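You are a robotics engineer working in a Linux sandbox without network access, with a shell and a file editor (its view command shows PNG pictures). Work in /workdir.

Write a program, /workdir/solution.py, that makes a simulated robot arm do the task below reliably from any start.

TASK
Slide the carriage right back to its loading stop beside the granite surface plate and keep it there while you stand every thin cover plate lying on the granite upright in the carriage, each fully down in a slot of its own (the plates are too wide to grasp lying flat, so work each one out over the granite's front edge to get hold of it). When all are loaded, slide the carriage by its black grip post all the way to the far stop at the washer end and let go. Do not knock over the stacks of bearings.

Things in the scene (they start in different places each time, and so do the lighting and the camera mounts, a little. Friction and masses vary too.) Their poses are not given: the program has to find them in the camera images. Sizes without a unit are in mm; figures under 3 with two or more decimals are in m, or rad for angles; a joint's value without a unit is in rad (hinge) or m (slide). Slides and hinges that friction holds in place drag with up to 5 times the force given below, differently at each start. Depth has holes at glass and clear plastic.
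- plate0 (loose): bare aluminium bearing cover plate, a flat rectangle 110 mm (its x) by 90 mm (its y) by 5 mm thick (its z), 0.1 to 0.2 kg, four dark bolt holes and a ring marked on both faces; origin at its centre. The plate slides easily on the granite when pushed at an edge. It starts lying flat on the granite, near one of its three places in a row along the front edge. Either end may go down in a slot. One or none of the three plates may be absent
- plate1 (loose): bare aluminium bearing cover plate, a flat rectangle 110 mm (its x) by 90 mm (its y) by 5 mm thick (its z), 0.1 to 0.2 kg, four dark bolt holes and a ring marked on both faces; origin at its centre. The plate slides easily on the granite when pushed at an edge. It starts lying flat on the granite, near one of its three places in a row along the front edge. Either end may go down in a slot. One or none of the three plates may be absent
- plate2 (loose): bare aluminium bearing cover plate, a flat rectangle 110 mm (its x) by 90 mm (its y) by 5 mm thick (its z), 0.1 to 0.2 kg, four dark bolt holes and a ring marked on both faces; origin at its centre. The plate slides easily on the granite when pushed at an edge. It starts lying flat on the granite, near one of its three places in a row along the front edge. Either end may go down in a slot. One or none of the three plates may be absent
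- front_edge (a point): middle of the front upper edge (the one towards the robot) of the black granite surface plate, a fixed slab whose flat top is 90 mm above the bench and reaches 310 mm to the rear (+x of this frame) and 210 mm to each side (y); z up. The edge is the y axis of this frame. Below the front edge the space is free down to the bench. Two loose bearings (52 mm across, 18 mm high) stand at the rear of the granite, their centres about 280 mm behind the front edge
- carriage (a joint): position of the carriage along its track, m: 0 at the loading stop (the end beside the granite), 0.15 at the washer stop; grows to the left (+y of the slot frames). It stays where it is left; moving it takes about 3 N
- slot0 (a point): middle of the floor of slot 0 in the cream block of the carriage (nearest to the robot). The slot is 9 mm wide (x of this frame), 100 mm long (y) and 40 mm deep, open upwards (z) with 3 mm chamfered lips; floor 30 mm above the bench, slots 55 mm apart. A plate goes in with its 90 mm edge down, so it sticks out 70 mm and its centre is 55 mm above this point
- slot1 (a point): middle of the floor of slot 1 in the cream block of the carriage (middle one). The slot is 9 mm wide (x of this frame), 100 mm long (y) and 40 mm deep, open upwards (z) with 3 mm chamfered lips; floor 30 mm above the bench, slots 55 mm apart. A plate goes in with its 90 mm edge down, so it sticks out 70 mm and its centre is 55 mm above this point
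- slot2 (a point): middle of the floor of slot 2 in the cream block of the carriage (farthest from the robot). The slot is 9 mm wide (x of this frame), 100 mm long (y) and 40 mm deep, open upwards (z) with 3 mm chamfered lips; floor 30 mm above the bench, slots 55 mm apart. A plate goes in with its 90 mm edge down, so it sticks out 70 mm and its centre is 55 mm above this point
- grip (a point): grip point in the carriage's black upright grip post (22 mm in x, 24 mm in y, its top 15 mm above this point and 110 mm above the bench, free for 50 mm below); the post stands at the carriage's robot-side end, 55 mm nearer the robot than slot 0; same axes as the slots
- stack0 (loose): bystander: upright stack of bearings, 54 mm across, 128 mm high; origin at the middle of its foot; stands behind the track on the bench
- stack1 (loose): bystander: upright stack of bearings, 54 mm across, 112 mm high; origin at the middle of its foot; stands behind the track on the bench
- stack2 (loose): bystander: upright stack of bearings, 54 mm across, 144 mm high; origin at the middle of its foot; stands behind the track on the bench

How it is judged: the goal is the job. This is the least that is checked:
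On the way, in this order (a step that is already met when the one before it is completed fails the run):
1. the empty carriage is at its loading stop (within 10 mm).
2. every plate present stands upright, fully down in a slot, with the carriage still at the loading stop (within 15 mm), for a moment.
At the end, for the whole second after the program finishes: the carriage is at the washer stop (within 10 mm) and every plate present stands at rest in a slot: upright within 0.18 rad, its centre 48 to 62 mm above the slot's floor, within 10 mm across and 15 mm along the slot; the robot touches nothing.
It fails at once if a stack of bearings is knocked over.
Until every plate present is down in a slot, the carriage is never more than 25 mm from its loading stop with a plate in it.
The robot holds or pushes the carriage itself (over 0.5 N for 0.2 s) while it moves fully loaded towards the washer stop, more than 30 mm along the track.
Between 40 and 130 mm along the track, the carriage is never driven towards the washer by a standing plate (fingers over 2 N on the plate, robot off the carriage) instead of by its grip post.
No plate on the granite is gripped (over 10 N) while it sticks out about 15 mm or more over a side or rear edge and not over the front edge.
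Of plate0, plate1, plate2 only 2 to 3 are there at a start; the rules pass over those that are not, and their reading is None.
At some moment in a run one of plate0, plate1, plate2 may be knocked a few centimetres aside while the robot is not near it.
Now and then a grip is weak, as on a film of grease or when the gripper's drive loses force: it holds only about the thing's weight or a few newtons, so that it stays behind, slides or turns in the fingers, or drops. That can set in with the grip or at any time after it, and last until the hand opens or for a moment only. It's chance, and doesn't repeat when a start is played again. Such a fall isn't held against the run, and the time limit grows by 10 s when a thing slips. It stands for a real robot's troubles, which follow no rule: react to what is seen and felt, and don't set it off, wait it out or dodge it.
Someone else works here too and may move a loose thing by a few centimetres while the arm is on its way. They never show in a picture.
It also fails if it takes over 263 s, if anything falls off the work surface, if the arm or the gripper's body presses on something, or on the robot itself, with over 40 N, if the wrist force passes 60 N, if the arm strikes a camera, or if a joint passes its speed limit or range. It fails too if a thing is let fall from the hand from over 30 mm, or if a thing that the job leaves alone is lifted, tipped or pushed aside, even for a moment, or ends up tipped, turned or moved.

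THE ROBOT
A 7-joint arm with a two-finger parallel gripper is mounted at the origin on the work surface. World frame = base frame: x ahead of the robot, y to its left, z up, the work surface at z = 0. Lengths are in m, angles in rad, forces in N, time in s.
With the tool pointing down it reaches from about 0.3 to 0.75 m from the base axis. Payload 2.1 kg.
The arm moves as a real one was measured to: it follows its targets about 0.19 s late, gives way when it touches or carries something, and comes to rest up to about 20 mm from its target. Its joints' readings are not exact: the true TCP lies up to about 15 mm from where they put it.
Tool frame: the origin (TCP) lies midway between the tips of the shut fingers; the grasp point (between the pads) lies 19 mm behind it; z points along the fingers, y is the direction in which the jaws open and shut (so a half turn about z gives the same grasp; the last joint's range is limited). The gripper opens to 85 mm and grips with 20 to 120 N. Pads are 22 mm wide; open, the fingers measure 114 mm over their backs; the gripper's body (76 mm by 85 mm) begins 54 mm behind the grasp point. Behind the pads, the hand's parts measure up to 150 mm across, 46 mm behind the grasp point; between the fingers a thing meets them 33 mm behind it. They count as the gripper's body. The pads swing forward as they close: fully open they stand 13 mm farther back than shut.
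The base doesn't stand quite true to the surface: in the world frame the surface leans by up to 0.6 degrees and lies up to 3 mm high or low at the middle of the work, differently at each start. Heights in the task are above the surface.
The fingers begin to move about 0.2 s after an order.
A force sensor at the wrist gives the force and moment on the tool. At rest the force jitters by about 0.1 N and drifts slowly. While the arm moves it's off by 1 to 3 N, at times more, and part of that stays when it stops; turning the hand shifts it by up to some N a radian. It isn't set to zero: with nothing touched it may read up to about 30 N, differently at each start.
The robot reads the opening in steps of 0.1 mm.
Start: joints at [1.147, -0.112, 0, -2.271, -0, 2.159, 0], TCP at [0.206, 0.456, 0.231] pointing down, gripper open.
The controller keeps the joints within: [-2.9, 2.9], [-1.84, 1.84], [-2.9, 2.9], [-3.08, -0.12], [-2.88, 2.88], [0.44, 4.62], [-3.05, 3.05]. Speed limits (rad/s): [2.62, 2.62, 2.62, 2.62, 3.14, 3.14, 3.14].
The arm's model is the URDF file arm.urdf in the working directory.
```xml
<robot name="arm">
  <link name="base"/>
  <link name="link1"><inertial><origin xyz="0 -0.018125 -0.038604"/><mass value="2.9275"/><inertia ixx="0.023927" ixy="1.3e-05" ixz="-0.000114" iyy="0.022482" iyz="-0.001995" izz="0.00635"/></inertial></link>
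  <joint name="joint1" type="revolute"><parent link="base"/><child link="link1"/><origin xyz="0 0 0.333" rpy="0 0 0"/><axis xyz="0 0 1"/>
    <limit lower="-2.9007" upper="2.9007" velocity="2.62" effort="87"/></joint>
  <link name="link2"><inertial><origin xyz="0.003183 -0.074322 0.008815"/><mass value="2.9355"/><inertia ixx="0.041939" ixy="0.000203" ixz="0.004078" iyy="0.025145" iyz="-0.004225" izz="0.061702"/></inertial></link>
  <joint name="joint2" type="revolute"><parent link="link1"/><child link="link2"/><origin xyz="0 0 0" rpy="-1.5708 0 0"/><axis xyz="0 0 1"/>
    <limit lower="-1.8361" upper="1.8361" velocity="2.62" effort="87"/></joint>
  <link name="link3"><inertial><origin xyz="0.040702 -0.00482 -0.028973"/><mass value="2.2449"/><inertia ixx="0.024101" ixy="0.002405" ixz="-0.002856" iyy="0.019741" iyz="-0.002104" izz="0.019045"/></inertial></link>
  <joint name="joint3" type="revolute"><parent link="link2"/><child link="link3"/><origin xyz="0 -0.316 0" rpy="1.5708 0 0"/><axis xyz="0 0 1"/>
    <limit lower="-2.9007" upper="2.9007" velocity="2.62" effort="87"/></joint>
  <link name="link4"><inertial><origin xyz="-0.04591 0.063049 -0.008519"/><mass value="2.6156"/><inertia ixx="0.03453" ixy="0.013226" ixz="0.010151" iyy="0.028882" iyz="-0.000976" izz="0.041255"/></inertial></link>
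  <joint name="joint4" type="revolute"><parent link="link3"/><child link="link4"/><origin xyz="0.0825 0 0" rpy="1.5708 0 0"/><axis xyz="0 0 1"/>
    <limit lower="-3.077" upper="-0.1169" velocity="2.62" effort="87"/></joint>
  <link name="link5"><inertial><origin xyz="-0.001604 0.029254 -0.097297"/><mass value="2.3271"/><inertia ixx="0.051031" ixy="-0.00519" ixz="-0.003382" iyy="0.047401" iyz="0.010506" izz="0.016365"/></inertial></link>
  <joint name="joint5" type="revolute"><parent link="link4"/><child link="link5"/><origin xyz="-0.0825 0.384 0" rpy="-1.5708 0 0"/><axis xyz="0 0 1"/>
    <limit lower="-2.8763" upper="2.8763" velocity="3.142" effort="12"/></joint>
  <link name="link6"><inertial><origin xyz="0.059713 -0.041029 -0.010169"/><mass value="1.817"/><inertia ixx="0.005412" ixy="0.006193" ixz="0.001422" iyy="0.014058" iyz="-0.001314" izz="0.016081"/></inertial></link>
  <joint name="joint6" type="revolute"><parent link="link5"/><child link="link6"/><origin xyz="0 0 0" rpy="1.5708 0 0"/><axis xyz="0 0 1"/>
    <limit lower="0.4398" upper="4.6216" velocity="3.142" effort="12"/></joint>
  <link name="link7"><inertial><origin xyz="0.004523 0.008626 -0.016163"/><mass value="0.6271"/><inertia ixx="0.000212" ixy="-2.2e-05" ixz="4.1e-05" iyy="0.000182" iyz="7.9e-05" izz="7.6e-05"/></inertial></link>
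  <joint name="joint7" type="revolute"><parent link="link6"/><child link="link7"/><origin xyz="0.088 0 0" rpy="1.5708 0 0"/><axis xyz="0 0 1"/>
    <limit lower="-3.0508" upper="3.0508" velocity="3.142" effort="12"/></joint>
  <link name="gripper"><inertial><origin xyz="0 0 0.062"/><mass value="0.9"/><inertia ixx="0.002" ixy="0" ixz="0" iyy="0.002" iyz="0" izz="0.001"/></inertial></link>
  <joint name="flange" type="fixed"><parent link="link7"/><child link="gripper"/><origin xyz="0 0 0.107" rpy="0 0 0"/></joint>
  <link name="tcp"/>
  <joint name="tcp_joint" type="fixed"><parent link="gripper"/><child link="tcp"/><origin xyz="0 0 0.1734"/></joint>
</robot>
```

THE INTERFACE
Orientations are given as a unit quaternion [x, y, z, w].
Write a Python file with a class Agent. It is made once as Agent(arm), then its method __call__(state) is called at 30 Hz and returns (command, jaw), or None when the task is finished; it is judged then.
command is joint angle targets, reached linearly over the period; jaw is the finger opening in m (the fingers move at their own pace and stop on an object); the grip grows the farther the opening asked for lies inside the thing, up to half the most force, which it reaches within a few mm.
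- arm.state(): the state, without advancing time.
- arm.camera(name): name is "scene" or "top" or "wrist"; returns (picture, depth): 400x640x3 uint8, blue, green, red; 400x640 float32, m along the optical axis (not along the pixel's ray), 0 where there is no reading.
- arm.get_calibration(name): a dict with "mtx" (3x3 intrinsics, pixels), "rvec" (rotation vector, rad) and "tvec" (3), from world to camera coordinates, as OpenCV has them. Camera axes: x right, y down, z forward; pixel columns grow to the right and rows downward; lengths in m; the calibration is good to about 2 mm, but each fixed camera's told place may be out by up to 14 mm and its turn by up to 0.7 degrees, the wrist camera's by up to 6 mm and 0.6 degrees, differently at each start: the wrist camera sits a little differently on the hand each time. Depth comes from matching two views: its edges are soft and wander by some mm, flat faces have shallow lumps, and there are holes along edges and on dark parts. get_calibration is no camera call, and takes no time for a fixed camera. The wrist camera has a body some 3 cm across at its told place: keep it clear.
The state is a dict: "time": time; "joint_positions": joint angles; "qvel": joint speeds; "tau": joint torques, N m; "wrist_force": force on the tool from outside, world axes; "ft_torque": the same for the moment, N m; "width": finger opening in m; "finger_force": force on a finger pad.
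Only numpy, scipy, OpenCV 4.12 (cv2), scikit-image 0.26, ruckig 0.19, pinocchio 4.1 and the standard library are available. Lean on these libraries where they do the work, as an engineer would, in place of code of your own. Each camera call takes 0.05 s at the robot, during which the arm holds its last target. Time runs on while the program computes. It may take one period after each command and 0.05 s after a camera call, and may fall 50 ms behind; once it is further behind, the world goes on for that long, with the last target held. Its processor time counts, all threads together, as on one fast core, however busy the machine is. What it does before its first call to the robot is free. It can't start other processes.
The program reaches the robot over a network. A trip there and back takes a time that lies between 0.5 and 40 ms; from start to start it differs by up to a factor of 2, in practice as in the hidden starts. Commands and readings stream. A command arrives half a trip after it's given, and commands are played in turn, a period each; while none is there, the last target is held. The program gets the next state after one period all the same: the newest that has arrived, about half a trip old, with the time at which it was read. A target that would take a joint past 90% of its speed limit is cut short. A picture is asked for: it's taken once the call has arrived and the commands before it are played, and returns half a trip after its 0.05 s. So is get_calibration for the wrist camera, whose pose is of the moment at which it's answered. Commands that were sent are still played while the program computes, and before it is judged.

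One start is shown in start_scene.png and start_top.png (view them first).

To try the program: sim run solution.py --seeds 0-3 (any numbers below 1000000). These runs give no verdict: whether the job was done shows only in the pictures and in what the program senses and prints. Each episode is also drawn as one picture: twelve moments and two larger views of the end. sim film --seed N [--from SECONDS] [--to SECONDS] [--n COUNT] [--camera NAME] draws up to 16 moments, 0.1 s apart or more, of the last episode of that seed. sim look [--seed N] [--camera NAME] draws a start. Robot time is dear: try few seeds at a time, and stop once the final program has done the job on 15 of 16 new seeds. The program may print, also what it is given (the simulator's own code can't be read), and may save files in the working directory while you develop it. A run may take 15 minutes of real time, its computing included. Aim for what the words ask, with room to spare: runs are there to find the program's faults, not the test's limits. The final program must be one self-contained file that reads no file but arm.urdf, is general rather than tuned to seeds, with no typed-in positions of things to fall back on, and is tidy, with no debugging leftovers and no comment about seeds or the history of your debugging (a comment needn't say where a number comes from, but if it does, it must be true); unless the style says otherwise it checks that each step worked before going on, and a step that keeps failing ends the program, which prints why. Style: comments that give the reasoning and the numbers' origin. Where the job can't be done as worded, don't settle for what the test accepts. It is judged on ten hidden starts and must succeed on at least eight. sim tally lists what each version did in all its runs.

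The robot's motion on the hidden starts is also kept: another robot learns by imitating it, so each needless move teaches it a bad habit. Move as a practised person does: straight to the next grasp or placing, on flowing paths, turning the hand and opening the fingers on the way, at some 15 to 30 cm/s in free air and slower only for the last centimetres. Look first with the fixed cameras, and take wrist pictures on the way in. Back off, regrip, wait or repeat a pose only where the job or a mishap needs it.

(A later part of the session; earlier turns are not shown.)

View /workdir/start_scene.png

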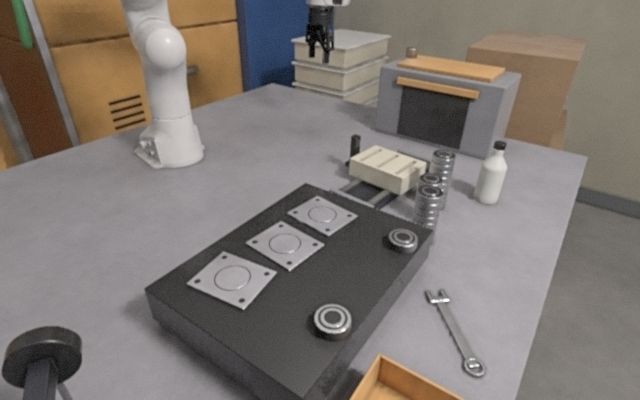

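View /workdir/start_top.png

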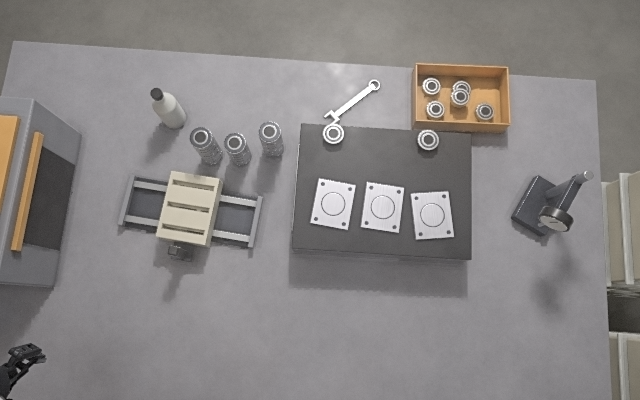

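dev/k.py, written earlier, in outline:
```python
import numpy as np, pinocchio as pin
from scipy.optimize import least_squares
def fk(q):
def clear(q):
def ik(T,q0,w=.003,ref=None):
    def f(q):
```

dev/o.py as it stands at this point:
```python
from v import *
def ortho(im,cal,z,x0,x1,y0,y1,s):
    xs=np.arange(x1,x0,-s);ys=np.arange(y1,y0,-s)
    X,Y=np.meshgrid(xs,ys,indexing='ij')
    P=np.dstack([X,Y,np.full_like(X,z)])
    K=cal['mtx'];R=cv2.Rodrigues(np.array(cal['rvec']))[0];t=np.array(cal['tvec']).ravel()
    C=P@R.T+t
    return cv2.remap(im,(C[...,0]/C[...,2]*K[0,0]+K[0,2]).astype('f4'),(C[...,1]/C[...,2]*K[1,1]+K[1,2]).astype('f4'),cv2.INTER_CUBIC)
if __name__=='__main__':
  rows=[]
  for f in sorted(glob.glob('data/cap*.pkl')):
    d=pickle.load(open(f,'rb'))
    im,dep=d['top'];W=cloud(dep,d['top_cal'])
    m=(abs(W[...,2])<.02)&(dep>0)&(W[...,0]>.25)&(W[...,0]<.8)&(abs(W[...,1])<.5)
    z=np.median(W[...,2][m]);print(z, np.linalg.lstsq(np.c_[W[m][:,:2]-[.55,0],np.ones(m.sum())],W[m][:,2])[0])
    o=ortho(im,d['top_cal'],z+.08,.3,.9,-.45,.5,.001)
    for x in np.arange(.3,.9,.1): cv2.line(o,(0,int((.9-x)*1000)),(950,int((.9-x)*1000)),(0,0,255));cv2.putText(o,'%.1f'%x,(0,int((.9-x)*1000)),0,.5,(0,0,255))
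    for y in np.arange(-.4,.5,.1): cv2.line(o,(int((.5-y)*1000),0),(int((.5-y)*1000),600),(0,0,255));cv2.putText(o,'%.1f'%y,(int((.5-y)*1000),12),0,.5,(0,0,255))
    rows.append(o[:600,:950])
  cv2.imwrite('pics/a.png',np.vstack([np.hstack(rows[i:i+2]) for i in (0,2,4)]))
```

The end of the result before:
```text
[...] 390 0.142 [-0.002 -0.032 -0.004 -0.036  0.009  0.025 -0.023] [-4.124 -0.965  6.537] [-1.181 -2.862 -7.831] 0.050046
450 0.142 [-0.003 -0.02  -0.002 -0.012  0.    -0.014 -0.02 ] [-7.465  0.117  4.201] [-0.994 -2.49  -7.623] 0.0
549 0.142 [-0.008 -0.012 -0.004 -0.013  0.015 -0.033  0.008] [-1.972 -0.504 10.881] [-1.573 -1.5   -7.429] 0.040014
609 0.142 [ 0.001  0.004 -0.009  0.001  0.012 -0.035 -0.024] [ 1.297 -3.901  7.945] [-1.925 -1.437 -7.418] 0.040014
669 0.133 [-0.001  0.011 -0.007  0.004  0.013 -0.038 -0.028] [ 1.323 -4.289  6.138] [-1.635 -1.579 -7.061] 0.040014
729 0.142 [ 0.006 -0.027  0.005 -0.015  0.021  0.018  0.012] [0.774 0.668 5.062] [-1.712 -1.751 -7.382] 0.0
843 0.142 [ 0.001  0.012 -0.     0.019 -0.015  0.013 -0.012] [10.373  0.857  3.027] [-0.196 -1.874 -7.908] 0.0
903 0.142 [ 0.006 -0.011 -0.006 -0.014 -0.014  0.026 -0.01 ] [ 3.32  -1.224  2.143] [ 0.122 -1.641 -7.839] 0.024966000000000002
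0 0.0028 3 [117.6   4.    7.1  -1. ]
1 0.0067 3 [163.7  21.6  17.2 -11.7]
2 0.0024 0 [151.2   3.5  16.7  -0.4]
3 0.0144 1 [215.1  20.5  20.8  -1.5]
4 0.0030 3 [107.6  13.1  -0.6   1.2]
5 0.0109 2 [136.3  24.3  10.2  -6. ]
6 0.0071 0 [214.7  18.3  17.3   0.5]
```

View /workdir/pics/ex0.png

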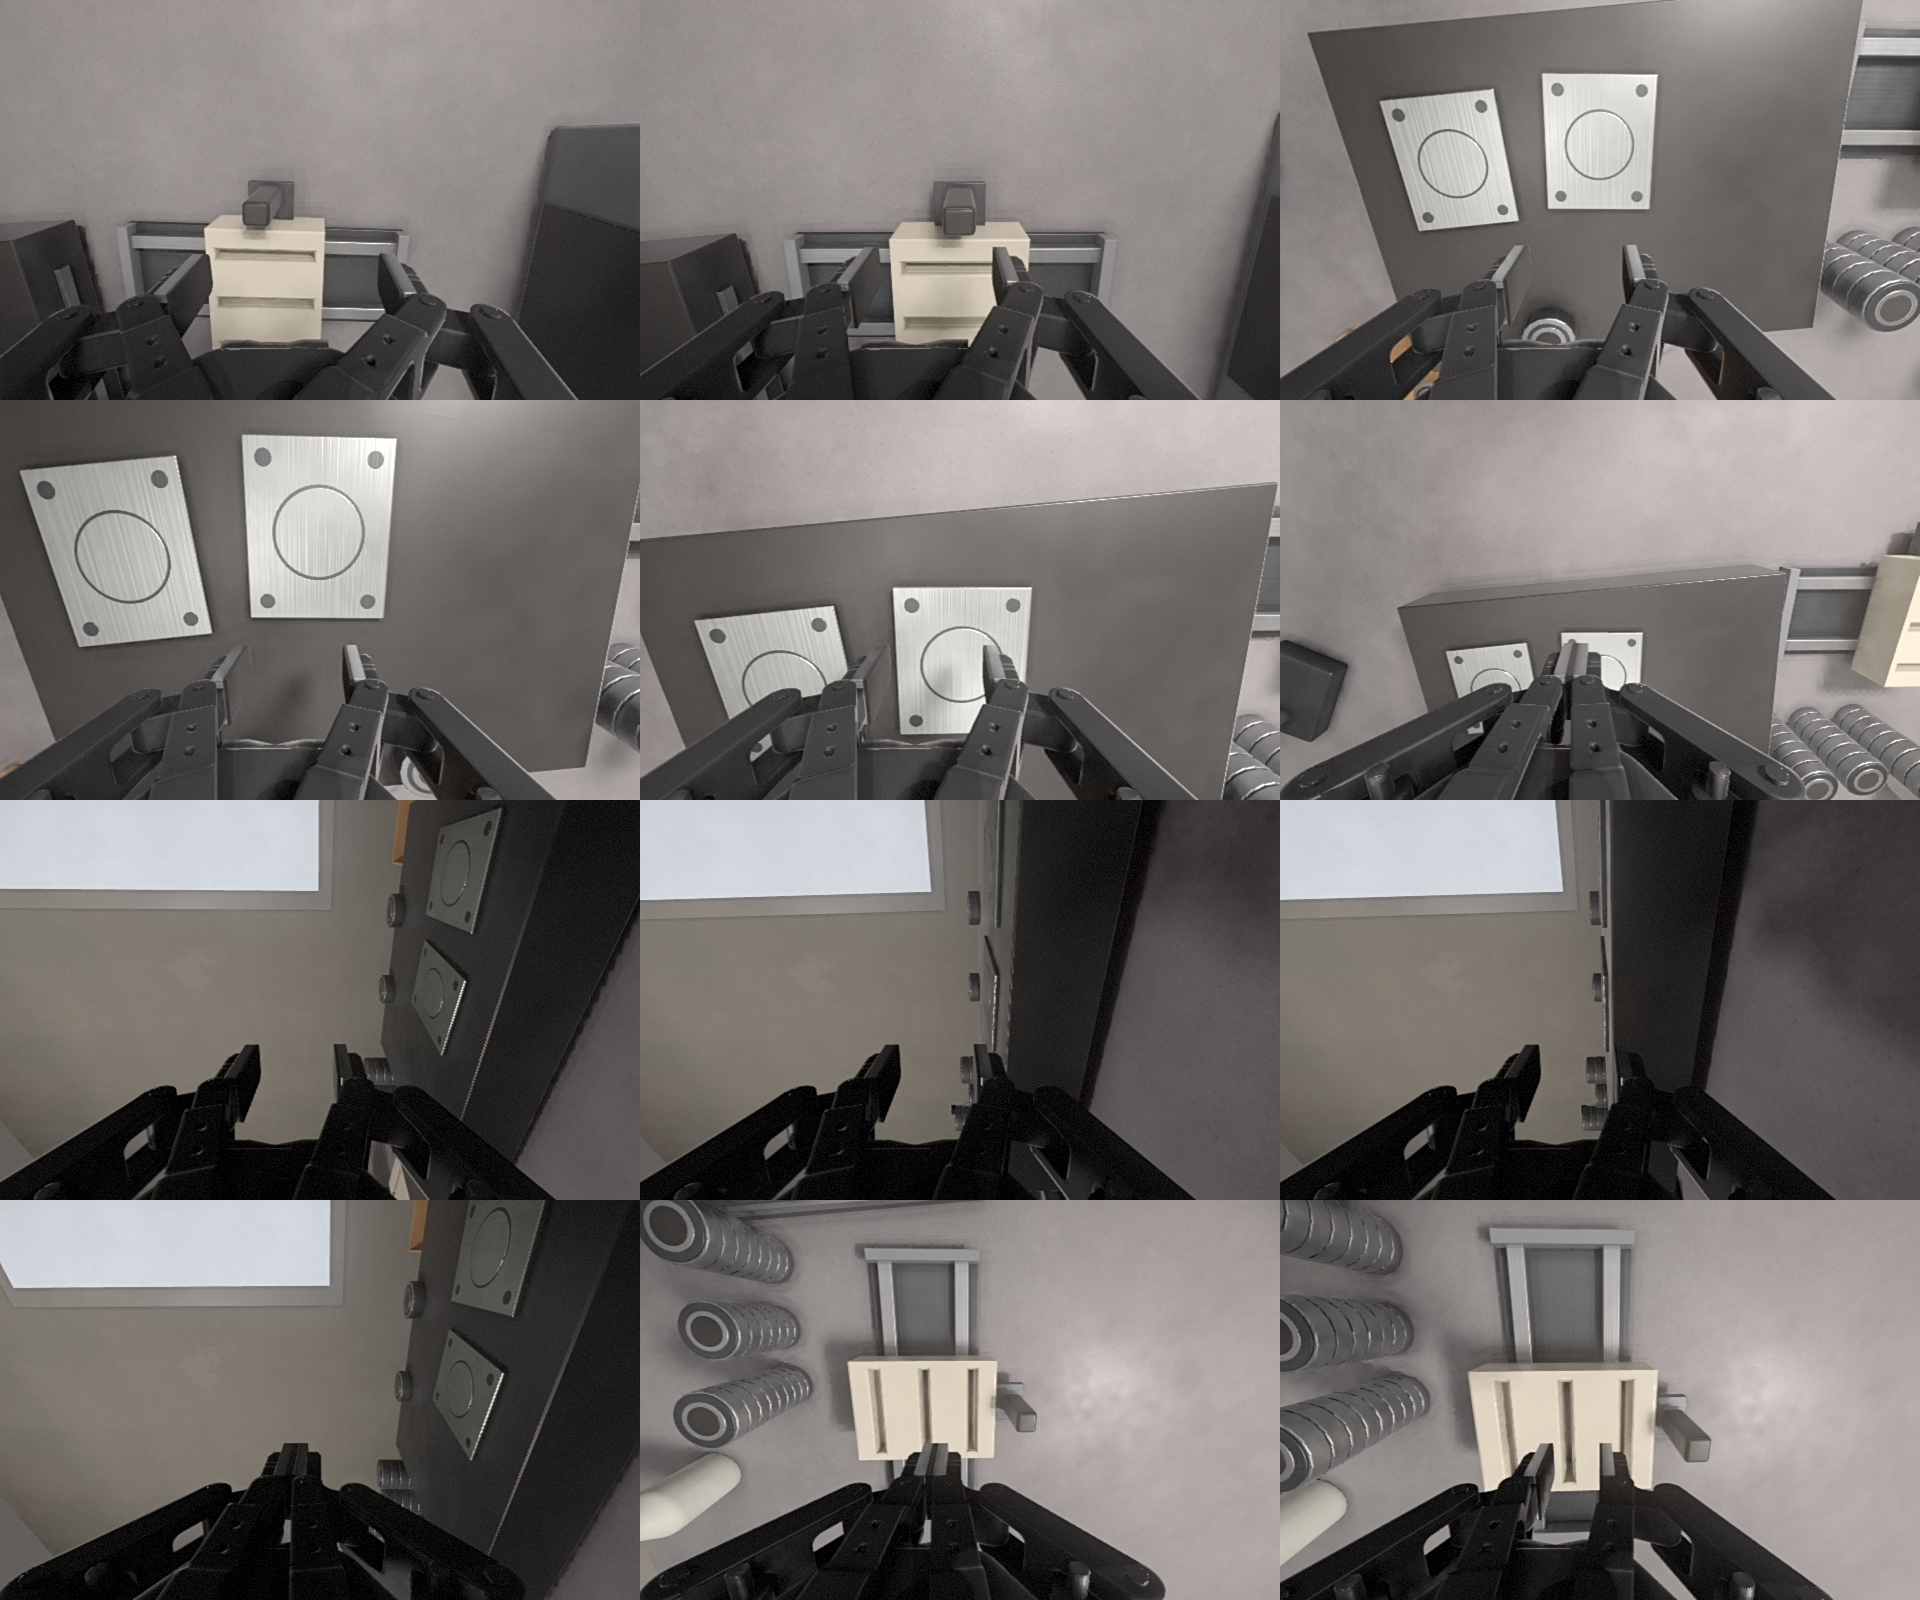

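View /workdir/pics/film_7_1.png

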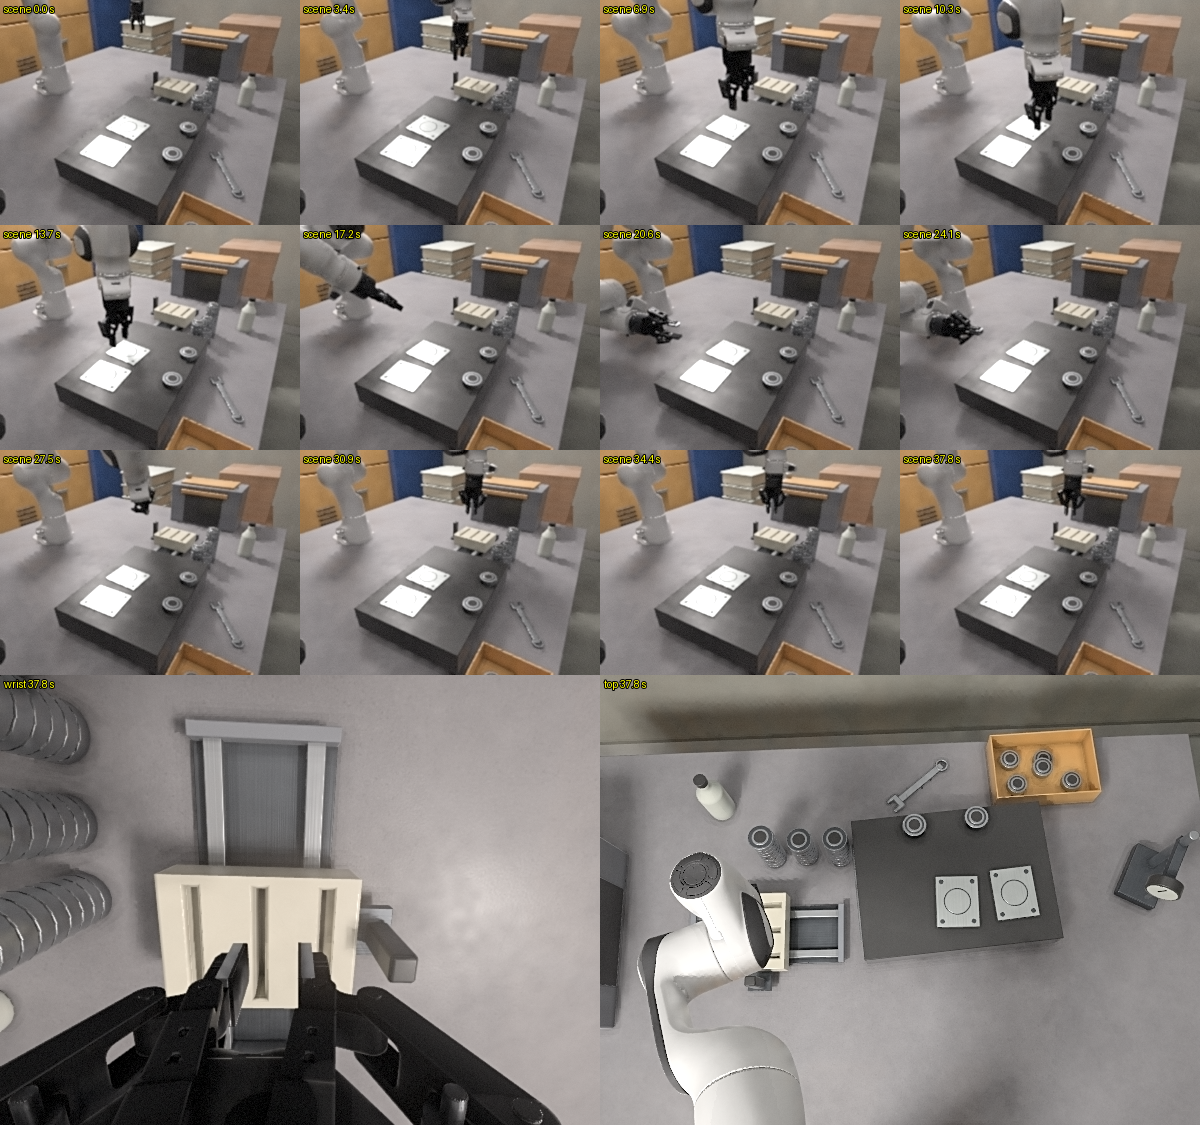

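```bash
cd /workdir; cat > dev/id.py <<'E'
import pickle,cv2,sys
from k import *
np.set_printoptions(precision=3,suppress=True,linewidth=160)
log,pics=pickle.load(open('data/ex0.pkl','rb'))
t=np.array([s['time'] for s,c in log]);q=np.array([s['joint_positions'] for s,c in log]);c=np.array([c[0] for s,c in log]);v=np.array([s['qvel'] for s,c in log]);tau=np.array([s['tau'] for s,c in log])
a=np.gradient(v,t,axis=0)
G=np.array([pin.computeGeneralizedGravity(m,D,x).copy() for x in q])
RN=np.array([pin.rnea(m,D,x,y,z).copy() for x,y,z in zip(q,v,a)])
J=np.array([pin.computeFrameJacobian(m,D,x,F,pin.LOCAL_WORLD_ALIGNED).copy() for x in q])
Jf=np.array([pin.computeFrameJacobian(m,D,x,m.getFrameId('gripper'),pin.LOCAL_WORLD_ALIGNED).copy() for x in q])
for i in np.where(np.diff(t)>.06)[0]: print(tau[i]-G[i], c[i]-q[i])
mk=np.ones(len(t),bool);mk[:3]=0
for name,JJ in(('tcp',J),('fl',Jf)):
  for d in (.033,.05,.066,.083,.1,.12):
    cd=np.array([np.interp(t-d,t,c[:,j]) for j in range(7)]).T;e=cd-q
    def feat(x):
        return [x*np.eye(7)[j] for j in range(7)]+[np.einsum('nij,nik,nk->nj',JJ[:,s],JJ[:,s],x) for s in(slice(0,3),slice(3,6))]
    A=np.stack([f[mk].ravel() for f in feat(e)+feat(-v)],1);y=(tau-G)[mk].ravel()
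    x=np.linalg.lstsq(A,y)[0];print(name,d,(A@x-y).reshape(-1,7).std(0),x[:9].round(1),x[9:].round(1))
for j in range(7):
    k=abs(v[:,j])>.01
    A=np.c_[np.sign(v[:,j]),v[:,j],a[:,j],np.ones(len(t)),np.sign(v[:,j])*abs(G[:,j])][k];y=(tau-RN)[k,j];x=np.linalg.lstsq(A,y)[0];print(j,x,(A@x-y).std())
E
python dev/id.py
```

```text
[-0.213 -0.156 -0.242  0.062  0.009  0.011 -0.024] [-0.  0.  0.  0. -0.  0.  0.]
[-0.753 -0.214  0.262  1.612  0.118  0.75   0.465] [-0.01   0.009  0.011  0.015 -0.001  0.009  0.021]
[-0.499 -1.218 -0.432 -0.152 -0.085  0.791 -0.445] [-0.003 -0.017 -0.001 -0.019  0.002  0.022 -0.02 ]
[-0.464 -0.431  0.794  1.731  0.108 -0.846 -0.422] [-0.012  0.012  0.012  0.035  0.003 -0.037 -0.017]
[ 0.158 -0.615  0.898  1.669  0.102  0.746 -0.219] [-0.006  0.01   0.008  0.019  0.002  0.008 -0.007]
[-0.616 -2.689 -0.561 -0.322  0.208  0.824 -0.447] [-0.002 -0.032 -0.004 -0.036  0.009  0.025 -0.023]
[-0.466 -1.493 -0.438 -0.168 -0.119 -0.538 -0.446] [-0.003 -0.02  -0.002 -0.012  0.    -0.014 -0.02 ]
[-0.454 -0.89  -0.34  -0.349  0.867 -1.381  0.464] [-0.008 -0.012 -0.004 -0.014  0.015 -0.033  0.008]
[-0.048 -0.743 -0.375  0.911  0.757 -1.364 -0.389] [ 0.001  0.004 -0.009  0.001  0.012 -0.035 -0.024]
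[-0.165 -0.274 -0.268  0.821  0.767 -1.393 -0.427] [-0.001  0.011 -0.007  0.004  0.013 -0.038 -0.028]
[ 0.548 -1.364  0.585 -0.293  0.853  0.27   0.359] [ 0.006 -0.027  0.005 -0.015  0.021  0.018  0.012]
[ 0.1   -0.24   0.075  1.886 -0.826  0.991 -0.46 ] [ 0.001  0.012 -0.     0.019 -0.015  0.013 -0.012]
[ 0.385 -1.001 -0.086  0.184 -0.793  0.987 -0.425] [ 0.006 -0.011 -0.006 -0.014 -0.014  0.026 -0.01 ]
tcp 0.033 [0.311 0.461 0.283 0.438 0.31  0.208 0.264] [ 22.7  34.3  33.3  18.   21.9  24.7   8.3 173.1   5.3] [ 4.3  7.6  1.8  4.7  4.5  4.6  1.9 31.8  1. ]
tcp 0.05 [0.29  0.432 0.27  0.414 0.267 0.193 0.243] [ 29.7  37.1  35.8  19.1  25.8  24.9  10.1 184.4   5.7] [ 5.5  8.   2.4  4.8  5.   4.3  2.2 31.1  1. ]
tcp 0.066 [0.269 0.403 0.264 0.394 0.22  0.184 0.219] [ 38.3  40.   38.4  20.   29.1  24.8  11.8 194.4   6.3] [ 6.7  8.5  2.9  4.9  5.3  4.   2.4 30.   1. ]
tcp 0.083 [0.252 0.375 0.269 0.379 0.174 0.18  0.193] [ 47.8  42.9  41.1  20.7  31.4  24.7  13.2 203.    6.9] [ 7.8  8.8  3.1  4.8  5.2  3.7  2.5 28.1  1. ]
tcp 0.1 [0.246 0.352 0.288 0.37  0.129 0.181 0.167] [ 58.5  46.   43.7  21.3  32.7  24.4  14.3 210.6   7.6] [ 8.8  9.1  3.3  4.7  4.9  3.3  2.5 25.8  0.9]
tcp 0.12 [0.268 0.341 0.322 0.367 0.099 0.186 0.147] [ 68.8  49.2  46.3  21.8  32.8  24.1  15.  217.1   8.2] [ 9.1  9.2  3.1  4.4  4.3  2.8  2.3 22.5  0.8]
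fl 0.033 [0.275 0.341 0.308 0.376 0.298 0.222 0.251] [  2.6  23.2  41.1  21.7  26.8  27.5   7.3 246.3   5.9] [ 0.2  5.6  4.4  6.1  4.8  4.4  1.2 42.8  1.5]
fl 0.05 [0.255 0.296 0.279 0.324 0.255 0.184 0.231] [  6.   24.4  43.5  23.   30.1  27.5   8.2 268.3   7.2] [ 0.9  5.9  4.8  6.3  5.1  4.1  1.3 42.8  1.6]
fl 0.066 [0.229 0.247 0.244 0.268 0.206 0.146 0.206] [ 11.1  25.5  45.9  24.2  32.8  27.2   8.9 290.7   8.8] [ 1.9  6.1  5.2  6.4  5.1  3.8  1.3 42.5  1.8]
fl 0.083 [0.198 0.192 0.207 0.208 0.154 0.109 0.178] [ 17.6  26.6  48.2  25.2  34.5  26.7   9.5 312.9  10.4] [ 2.9  6.3  5.3  6.4  4.8  3.3  1.3 41.2  2. ]
fl 0.1 [0.161 0.131 0.169 0.142 0.095 0.072 0.144] [ 26.2  27.6  50.5  25.8  35.3  26.    9.7 336.4  12.2] [ 4.   6.4  5.3  6.2  4.4  2.8  1.1 39.4  2.1]
fl 0.12 [0.139 0.072 0.151 0.072 0.037 0.036 0.112] [ 35.5  28.6  52.7  26.2  34.9  25.4   9.6 360.5  13.7] [ 4.8  6.4  5.1  5.9  3.6  2.3  1.  35.9  2. ]
0 [ 0.695 -0.181  0.265 -0.122 -0.   ] 0.22779548074933026
1 [ 1.541 -0.355  0.287 -1.416 -0.006] 0.23735069983639845
2 [ 0.543  1.44   0.157 -0.026  0.159] 0.22035328735958706
3 [ 0.18  -0.148  0.037  0.629  0.034] 0.19203201229487812
4 [ 0.838 -0.117 -0.035  0.067 -0.13 ] 0.12122923422329555
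5 [ 1.058 -0.721 -0.022 -0.142 -0.035] 0.24181264534876296
6 [ 0.463 -0.088  0.027 -0.004  0.237] 0.013963540761784254
```

```bash
cd /workdir; sed -i "s/for name,JJ in.*/for name,JJ in(('fl',Jf),):/; s/for d in (.033.*/for d in (.12,.13,.14,.15,.16):/" dev/id.py; cat >> dev/id.py <<'E'
KQ=np.diag([40,30,50,25,35,25,10.]);KX=np.diag([400]*3+[15]*3);DQ=np.diag([4,6,5,5,3,2,1.]);DX=np.diag([37]*3+[2]*3)
K=KQ+np.einsum('nij,ik,nkl->njl',Jf,KX,Jf);B=DQ+np.einsum('nij,ik,nkl->njl',Jf,DX,Jf)
for d in (.12,.13,.14,.15):
    cd=np.array([np.interp(t-d,t,c[:,j]) for j in range(7)]).T
    T=np.einsum('nij,nj->ni',K,cd-q)-np.einsum('nij,nj->ni',B,v)
    print(d,(T-(tau-G)).std(0),(T-(tau-G)).mean(0))
    if d==.13: R=T-(RN-G)
for j in range(7):
    print(j)
    for lo,hi in((-3,-.3),(-.3,-.1),(-.1,-.03),(-.03,-.01),(-.01,-.003),(-.003,.003),(.003,.01),(.01,.03),(.03,.1),(.1,.3),(.3,3)):
        k=(v[:,j]>lo)&(v[:,j]<=hi)&mk
        if k.sum()>2: print('  %.2f±%.2f'%(R[k,j].mean(),R[k,j].std()),end='')
        else: print('  ----------',end='')
    print()
i=291;print((q[i-30:i+1:2]-q[i])*1e3)
E
python dev/id.py | tail -n +14
```

```text
fl 0.12 [0.139 0.072 0.151 0.072 0.037 0.036 0.112] [ 35.5  28.6  52.7  26.2  34.9  25.4   9.6 360.5  13.7] [ 4.8  6.4  5.1  5.9  3.6  2.3  1.  35.9  2. ]
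fl 0.13 [0.148 0.066 0.16  0.047 0.023 0.024 0.099] [ 40.2  29.   53.7  26.2  34.3  25.1   9.5 372.5  14.3] [ 5.1  6.4  4.9  5.7  3.2  2.   0.9 33.9  1.9]
fl 0.14 [0.172 0.087 0.178 0.05  0.038 0.023 0.093] [ 43.6  29.4  54.5  26.1  33.7  25.    9.3 382.4  14.6] [ 5.1  6.3  4.6  5.5  2.8  1.8  0.7 31.4  1.8]
fl 0.15 [0.206 0.122 0.204 0.074 0.061 0.031 0.093] [ 46.2  29.8  55.2  25.9  33.   24.9   9.1 390.9  14.8] [ 4.9  6.2  4.3  5.2  2.4  1.5  0.6 28.7  1.7]
fl 0.16 [0.251 0.165 0.237 0.106 0.084 0.043 0.098] [ 47.9  30.1  55.9  25.5  32.3  24.9   9.  398.6  14.9] [ 4.6  6.1  3.9  4.9  2.   1.3  0.5 25.7  1.6]
0 [ 0.695 -0.181  0.265 -0.122 -0.   ] 0.22779548074933026
1 [ 1.541 -0.355  0.287 -1.416 -0.006] 0.23735069983639845
2 [ 0.543  1.44   0.157 -0.026  0.159] 0.22035328735958706
3 [ 0.18  -0.148  0.037  0.629  0.034] 0.19203201229487812
4 [ 0.838 -0.117 -0.035  0.067 -0.13 ] 0.12122923422329555
5 [ 1.058 -0.721 -0.022 -0.142 -0.035] 0.24181264534876296
6 [ 0.463 -0.088  0.027 -0.004  0.237] 0.013963540761784254
0.12 [0.627 0.28  0.321 0.311 0.299 0.049 0.198] [-0.127 -0.151 -0.134  0.065  0.004  0.007 -0.017]
0.13 [0.279 0.13  0.151 0.123 0.115 0.022 0.101] [-0.077 -0.154 -0.096  0.062  0.007  0.014 -0.014]
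0.14 [0.203 0.132 0.341 0.107 0.085 0.042 0.191] [-0.027 -0.156 -0.058  0.059  0.01   0.02  -0.011]
0.15 [0.536 0.284 0.621 0.292 0.267 0.078 0.343] [ 0.022 -0.159 -0.02   0.056  0.013  0.026 -0.008]
0
  -1.28±0.24  -1.02±0.19  -0.97±0.12  -0.87±0.11  -0.84±0.10  -0.24±0.43  0.62±0.14  0.64±0.12  0.66±0.13  0.79±0.17  1.11±0.18
1
  -2.95±0.36  -3.12±0.38  -2.92±0.29  -2.89±0.27  -2.92±0.06  -1.17±0.72  -0.36±0.31  -0.32±0.18  -0.20±0.26  -0.19±0.27  0.06±0.18
2
  ----------  ----------  -0.80±0.15  -0.76±0.11  -0.62±0.27  -0.15±0.48  0.63±0.08  0.60±0.09  0.54±0.12  0.81±0.02  ----------
3
  -0.48±0.07  -0.34±0.12  -0.20±0.15  -0.16±0.13  -0.20±0.15  0.74±0.78  1.48±0.38  1.53±0.38  1.57±0.35  1.66±0.22  1.78±0.13
4
  -0.73±0.08  -0.74±0.10  -0.82±0.03  -0.82±0.01  -0.81±0.05  0.08±0.44  0.83±0.10  0.82±0.12  0.82±0.13  0.86±0.06  1.15±0.16
5
  -0.82±0.01  -1.05±0.23  -0.98±0.34  -1.08±0.33  -1.13±0.32  0.01±0.88  0.81±0.30  0.86±0.19  0.86±0.19  0.70±0.24  ----------
6
  -0.39±0.17  -0.49±0.12  -0.47±0.10  -0.45±0.08  -0.44±0.06  -0.23±0.31  0.41±0.11  0.44±0.10  0.43±0.11  0.38±0.13  0.37±0.13
[[ -0.002 -20.717  -0.881 -14.389   0.004  -8.004  -0.007]
 [ -0.004 -13.697  -0.531 -11.184   0.007  -4.507  -0.001]
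 [ -0.007  -8.145  -0.282  -8.338   0.006  -2.047  -0.002]
 [ -0.003  -4.138  -0.12   -5.942  -0.003  -0.599  -0.004]
 [ -0.006  -1.582  -0.033  -4.01    0.002  -0.025  -0.001]
 [ -0.005  -0.308  -0.004  -2.613   0.     -0.003  -0.005]
 [ -0.007   0.004  -0.007  -1.774   0.005  -0.003  -0.004]
 [ -0.007   0.004  -0.003  -1.07   -0.002  -0.002   0.   ]
 [ -0.007   0.007  -0.005  -0.482   0.007   0.004   0.002]
 [  0.004   0.004  -0.009  -0.142   0.005   0.005   0.002]
 [ -0.001   0.004  -0.001  -0.011   0.004  -0.002  -0.004]
 [ -0.004   0.001  -0.008  -0.003  -0.     -0.005  -0.005]
 [  0.001   0.004  -0.005  -0.003   0.007   0.003  -0.001]
 [  0.      0.003  -0.004  -0.004   0.003  -0.001   0.   ]
 [ -0.002   0.001  -0.009   0.001   0.001  -0.001  -0.003]
 [  0.      0.      0.      0.      0.      0.      0.   ]]
```

```bash
cd /workdir; cat > dev/b.py <<'E'
from o import *
ims=[]
for f in sorted(glob.glob('data/cap*.pkl')):
    d=pickle.load(open(f,'rb'));im,dep=d['wrist']
    c=np.hstack([im[225:305,165:245],im[225:305,365:445]]);c=cv2.resize((255*(c/255.)**.6).astype('u1'),None,fx=6,fy=6,interpolation=cv2.INTER_CUBIC)
    ims.append(c)
cv2.imwrite('pics/a.png',np.vstack([np.hstack(ims[i:i+2]) for i in(0,2,4)]))
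rows=[]
for f in('ex0','ex1'):
  log,pics=pickle.load(open(f'data/{f}.pkl','rb'));ims=[]
  for i,z0 in((4,.07),(5,.09),(7,.09),(9,.09),(10,.09),(13,.07)):
    n,(im,dep),cal,st=pics[i];W=cloud(dep,cal)
    h=cv2.applyColorMap(np.clip((W[...,2]-z0+.025)/.05*255,0,255).astype('u1'),cv2.COLORMAP_TURBO);h[dep==0]=0;ims.append(h)
  rows+=[np.hstack(ims[:3]),np.hstack(ims[3:])]
cv2.imwrite('pics/b.png',np.vstack(rows))
E
python dev/b.py
```

View /workdir/pics/a.png

View /workdir/pics/b.png

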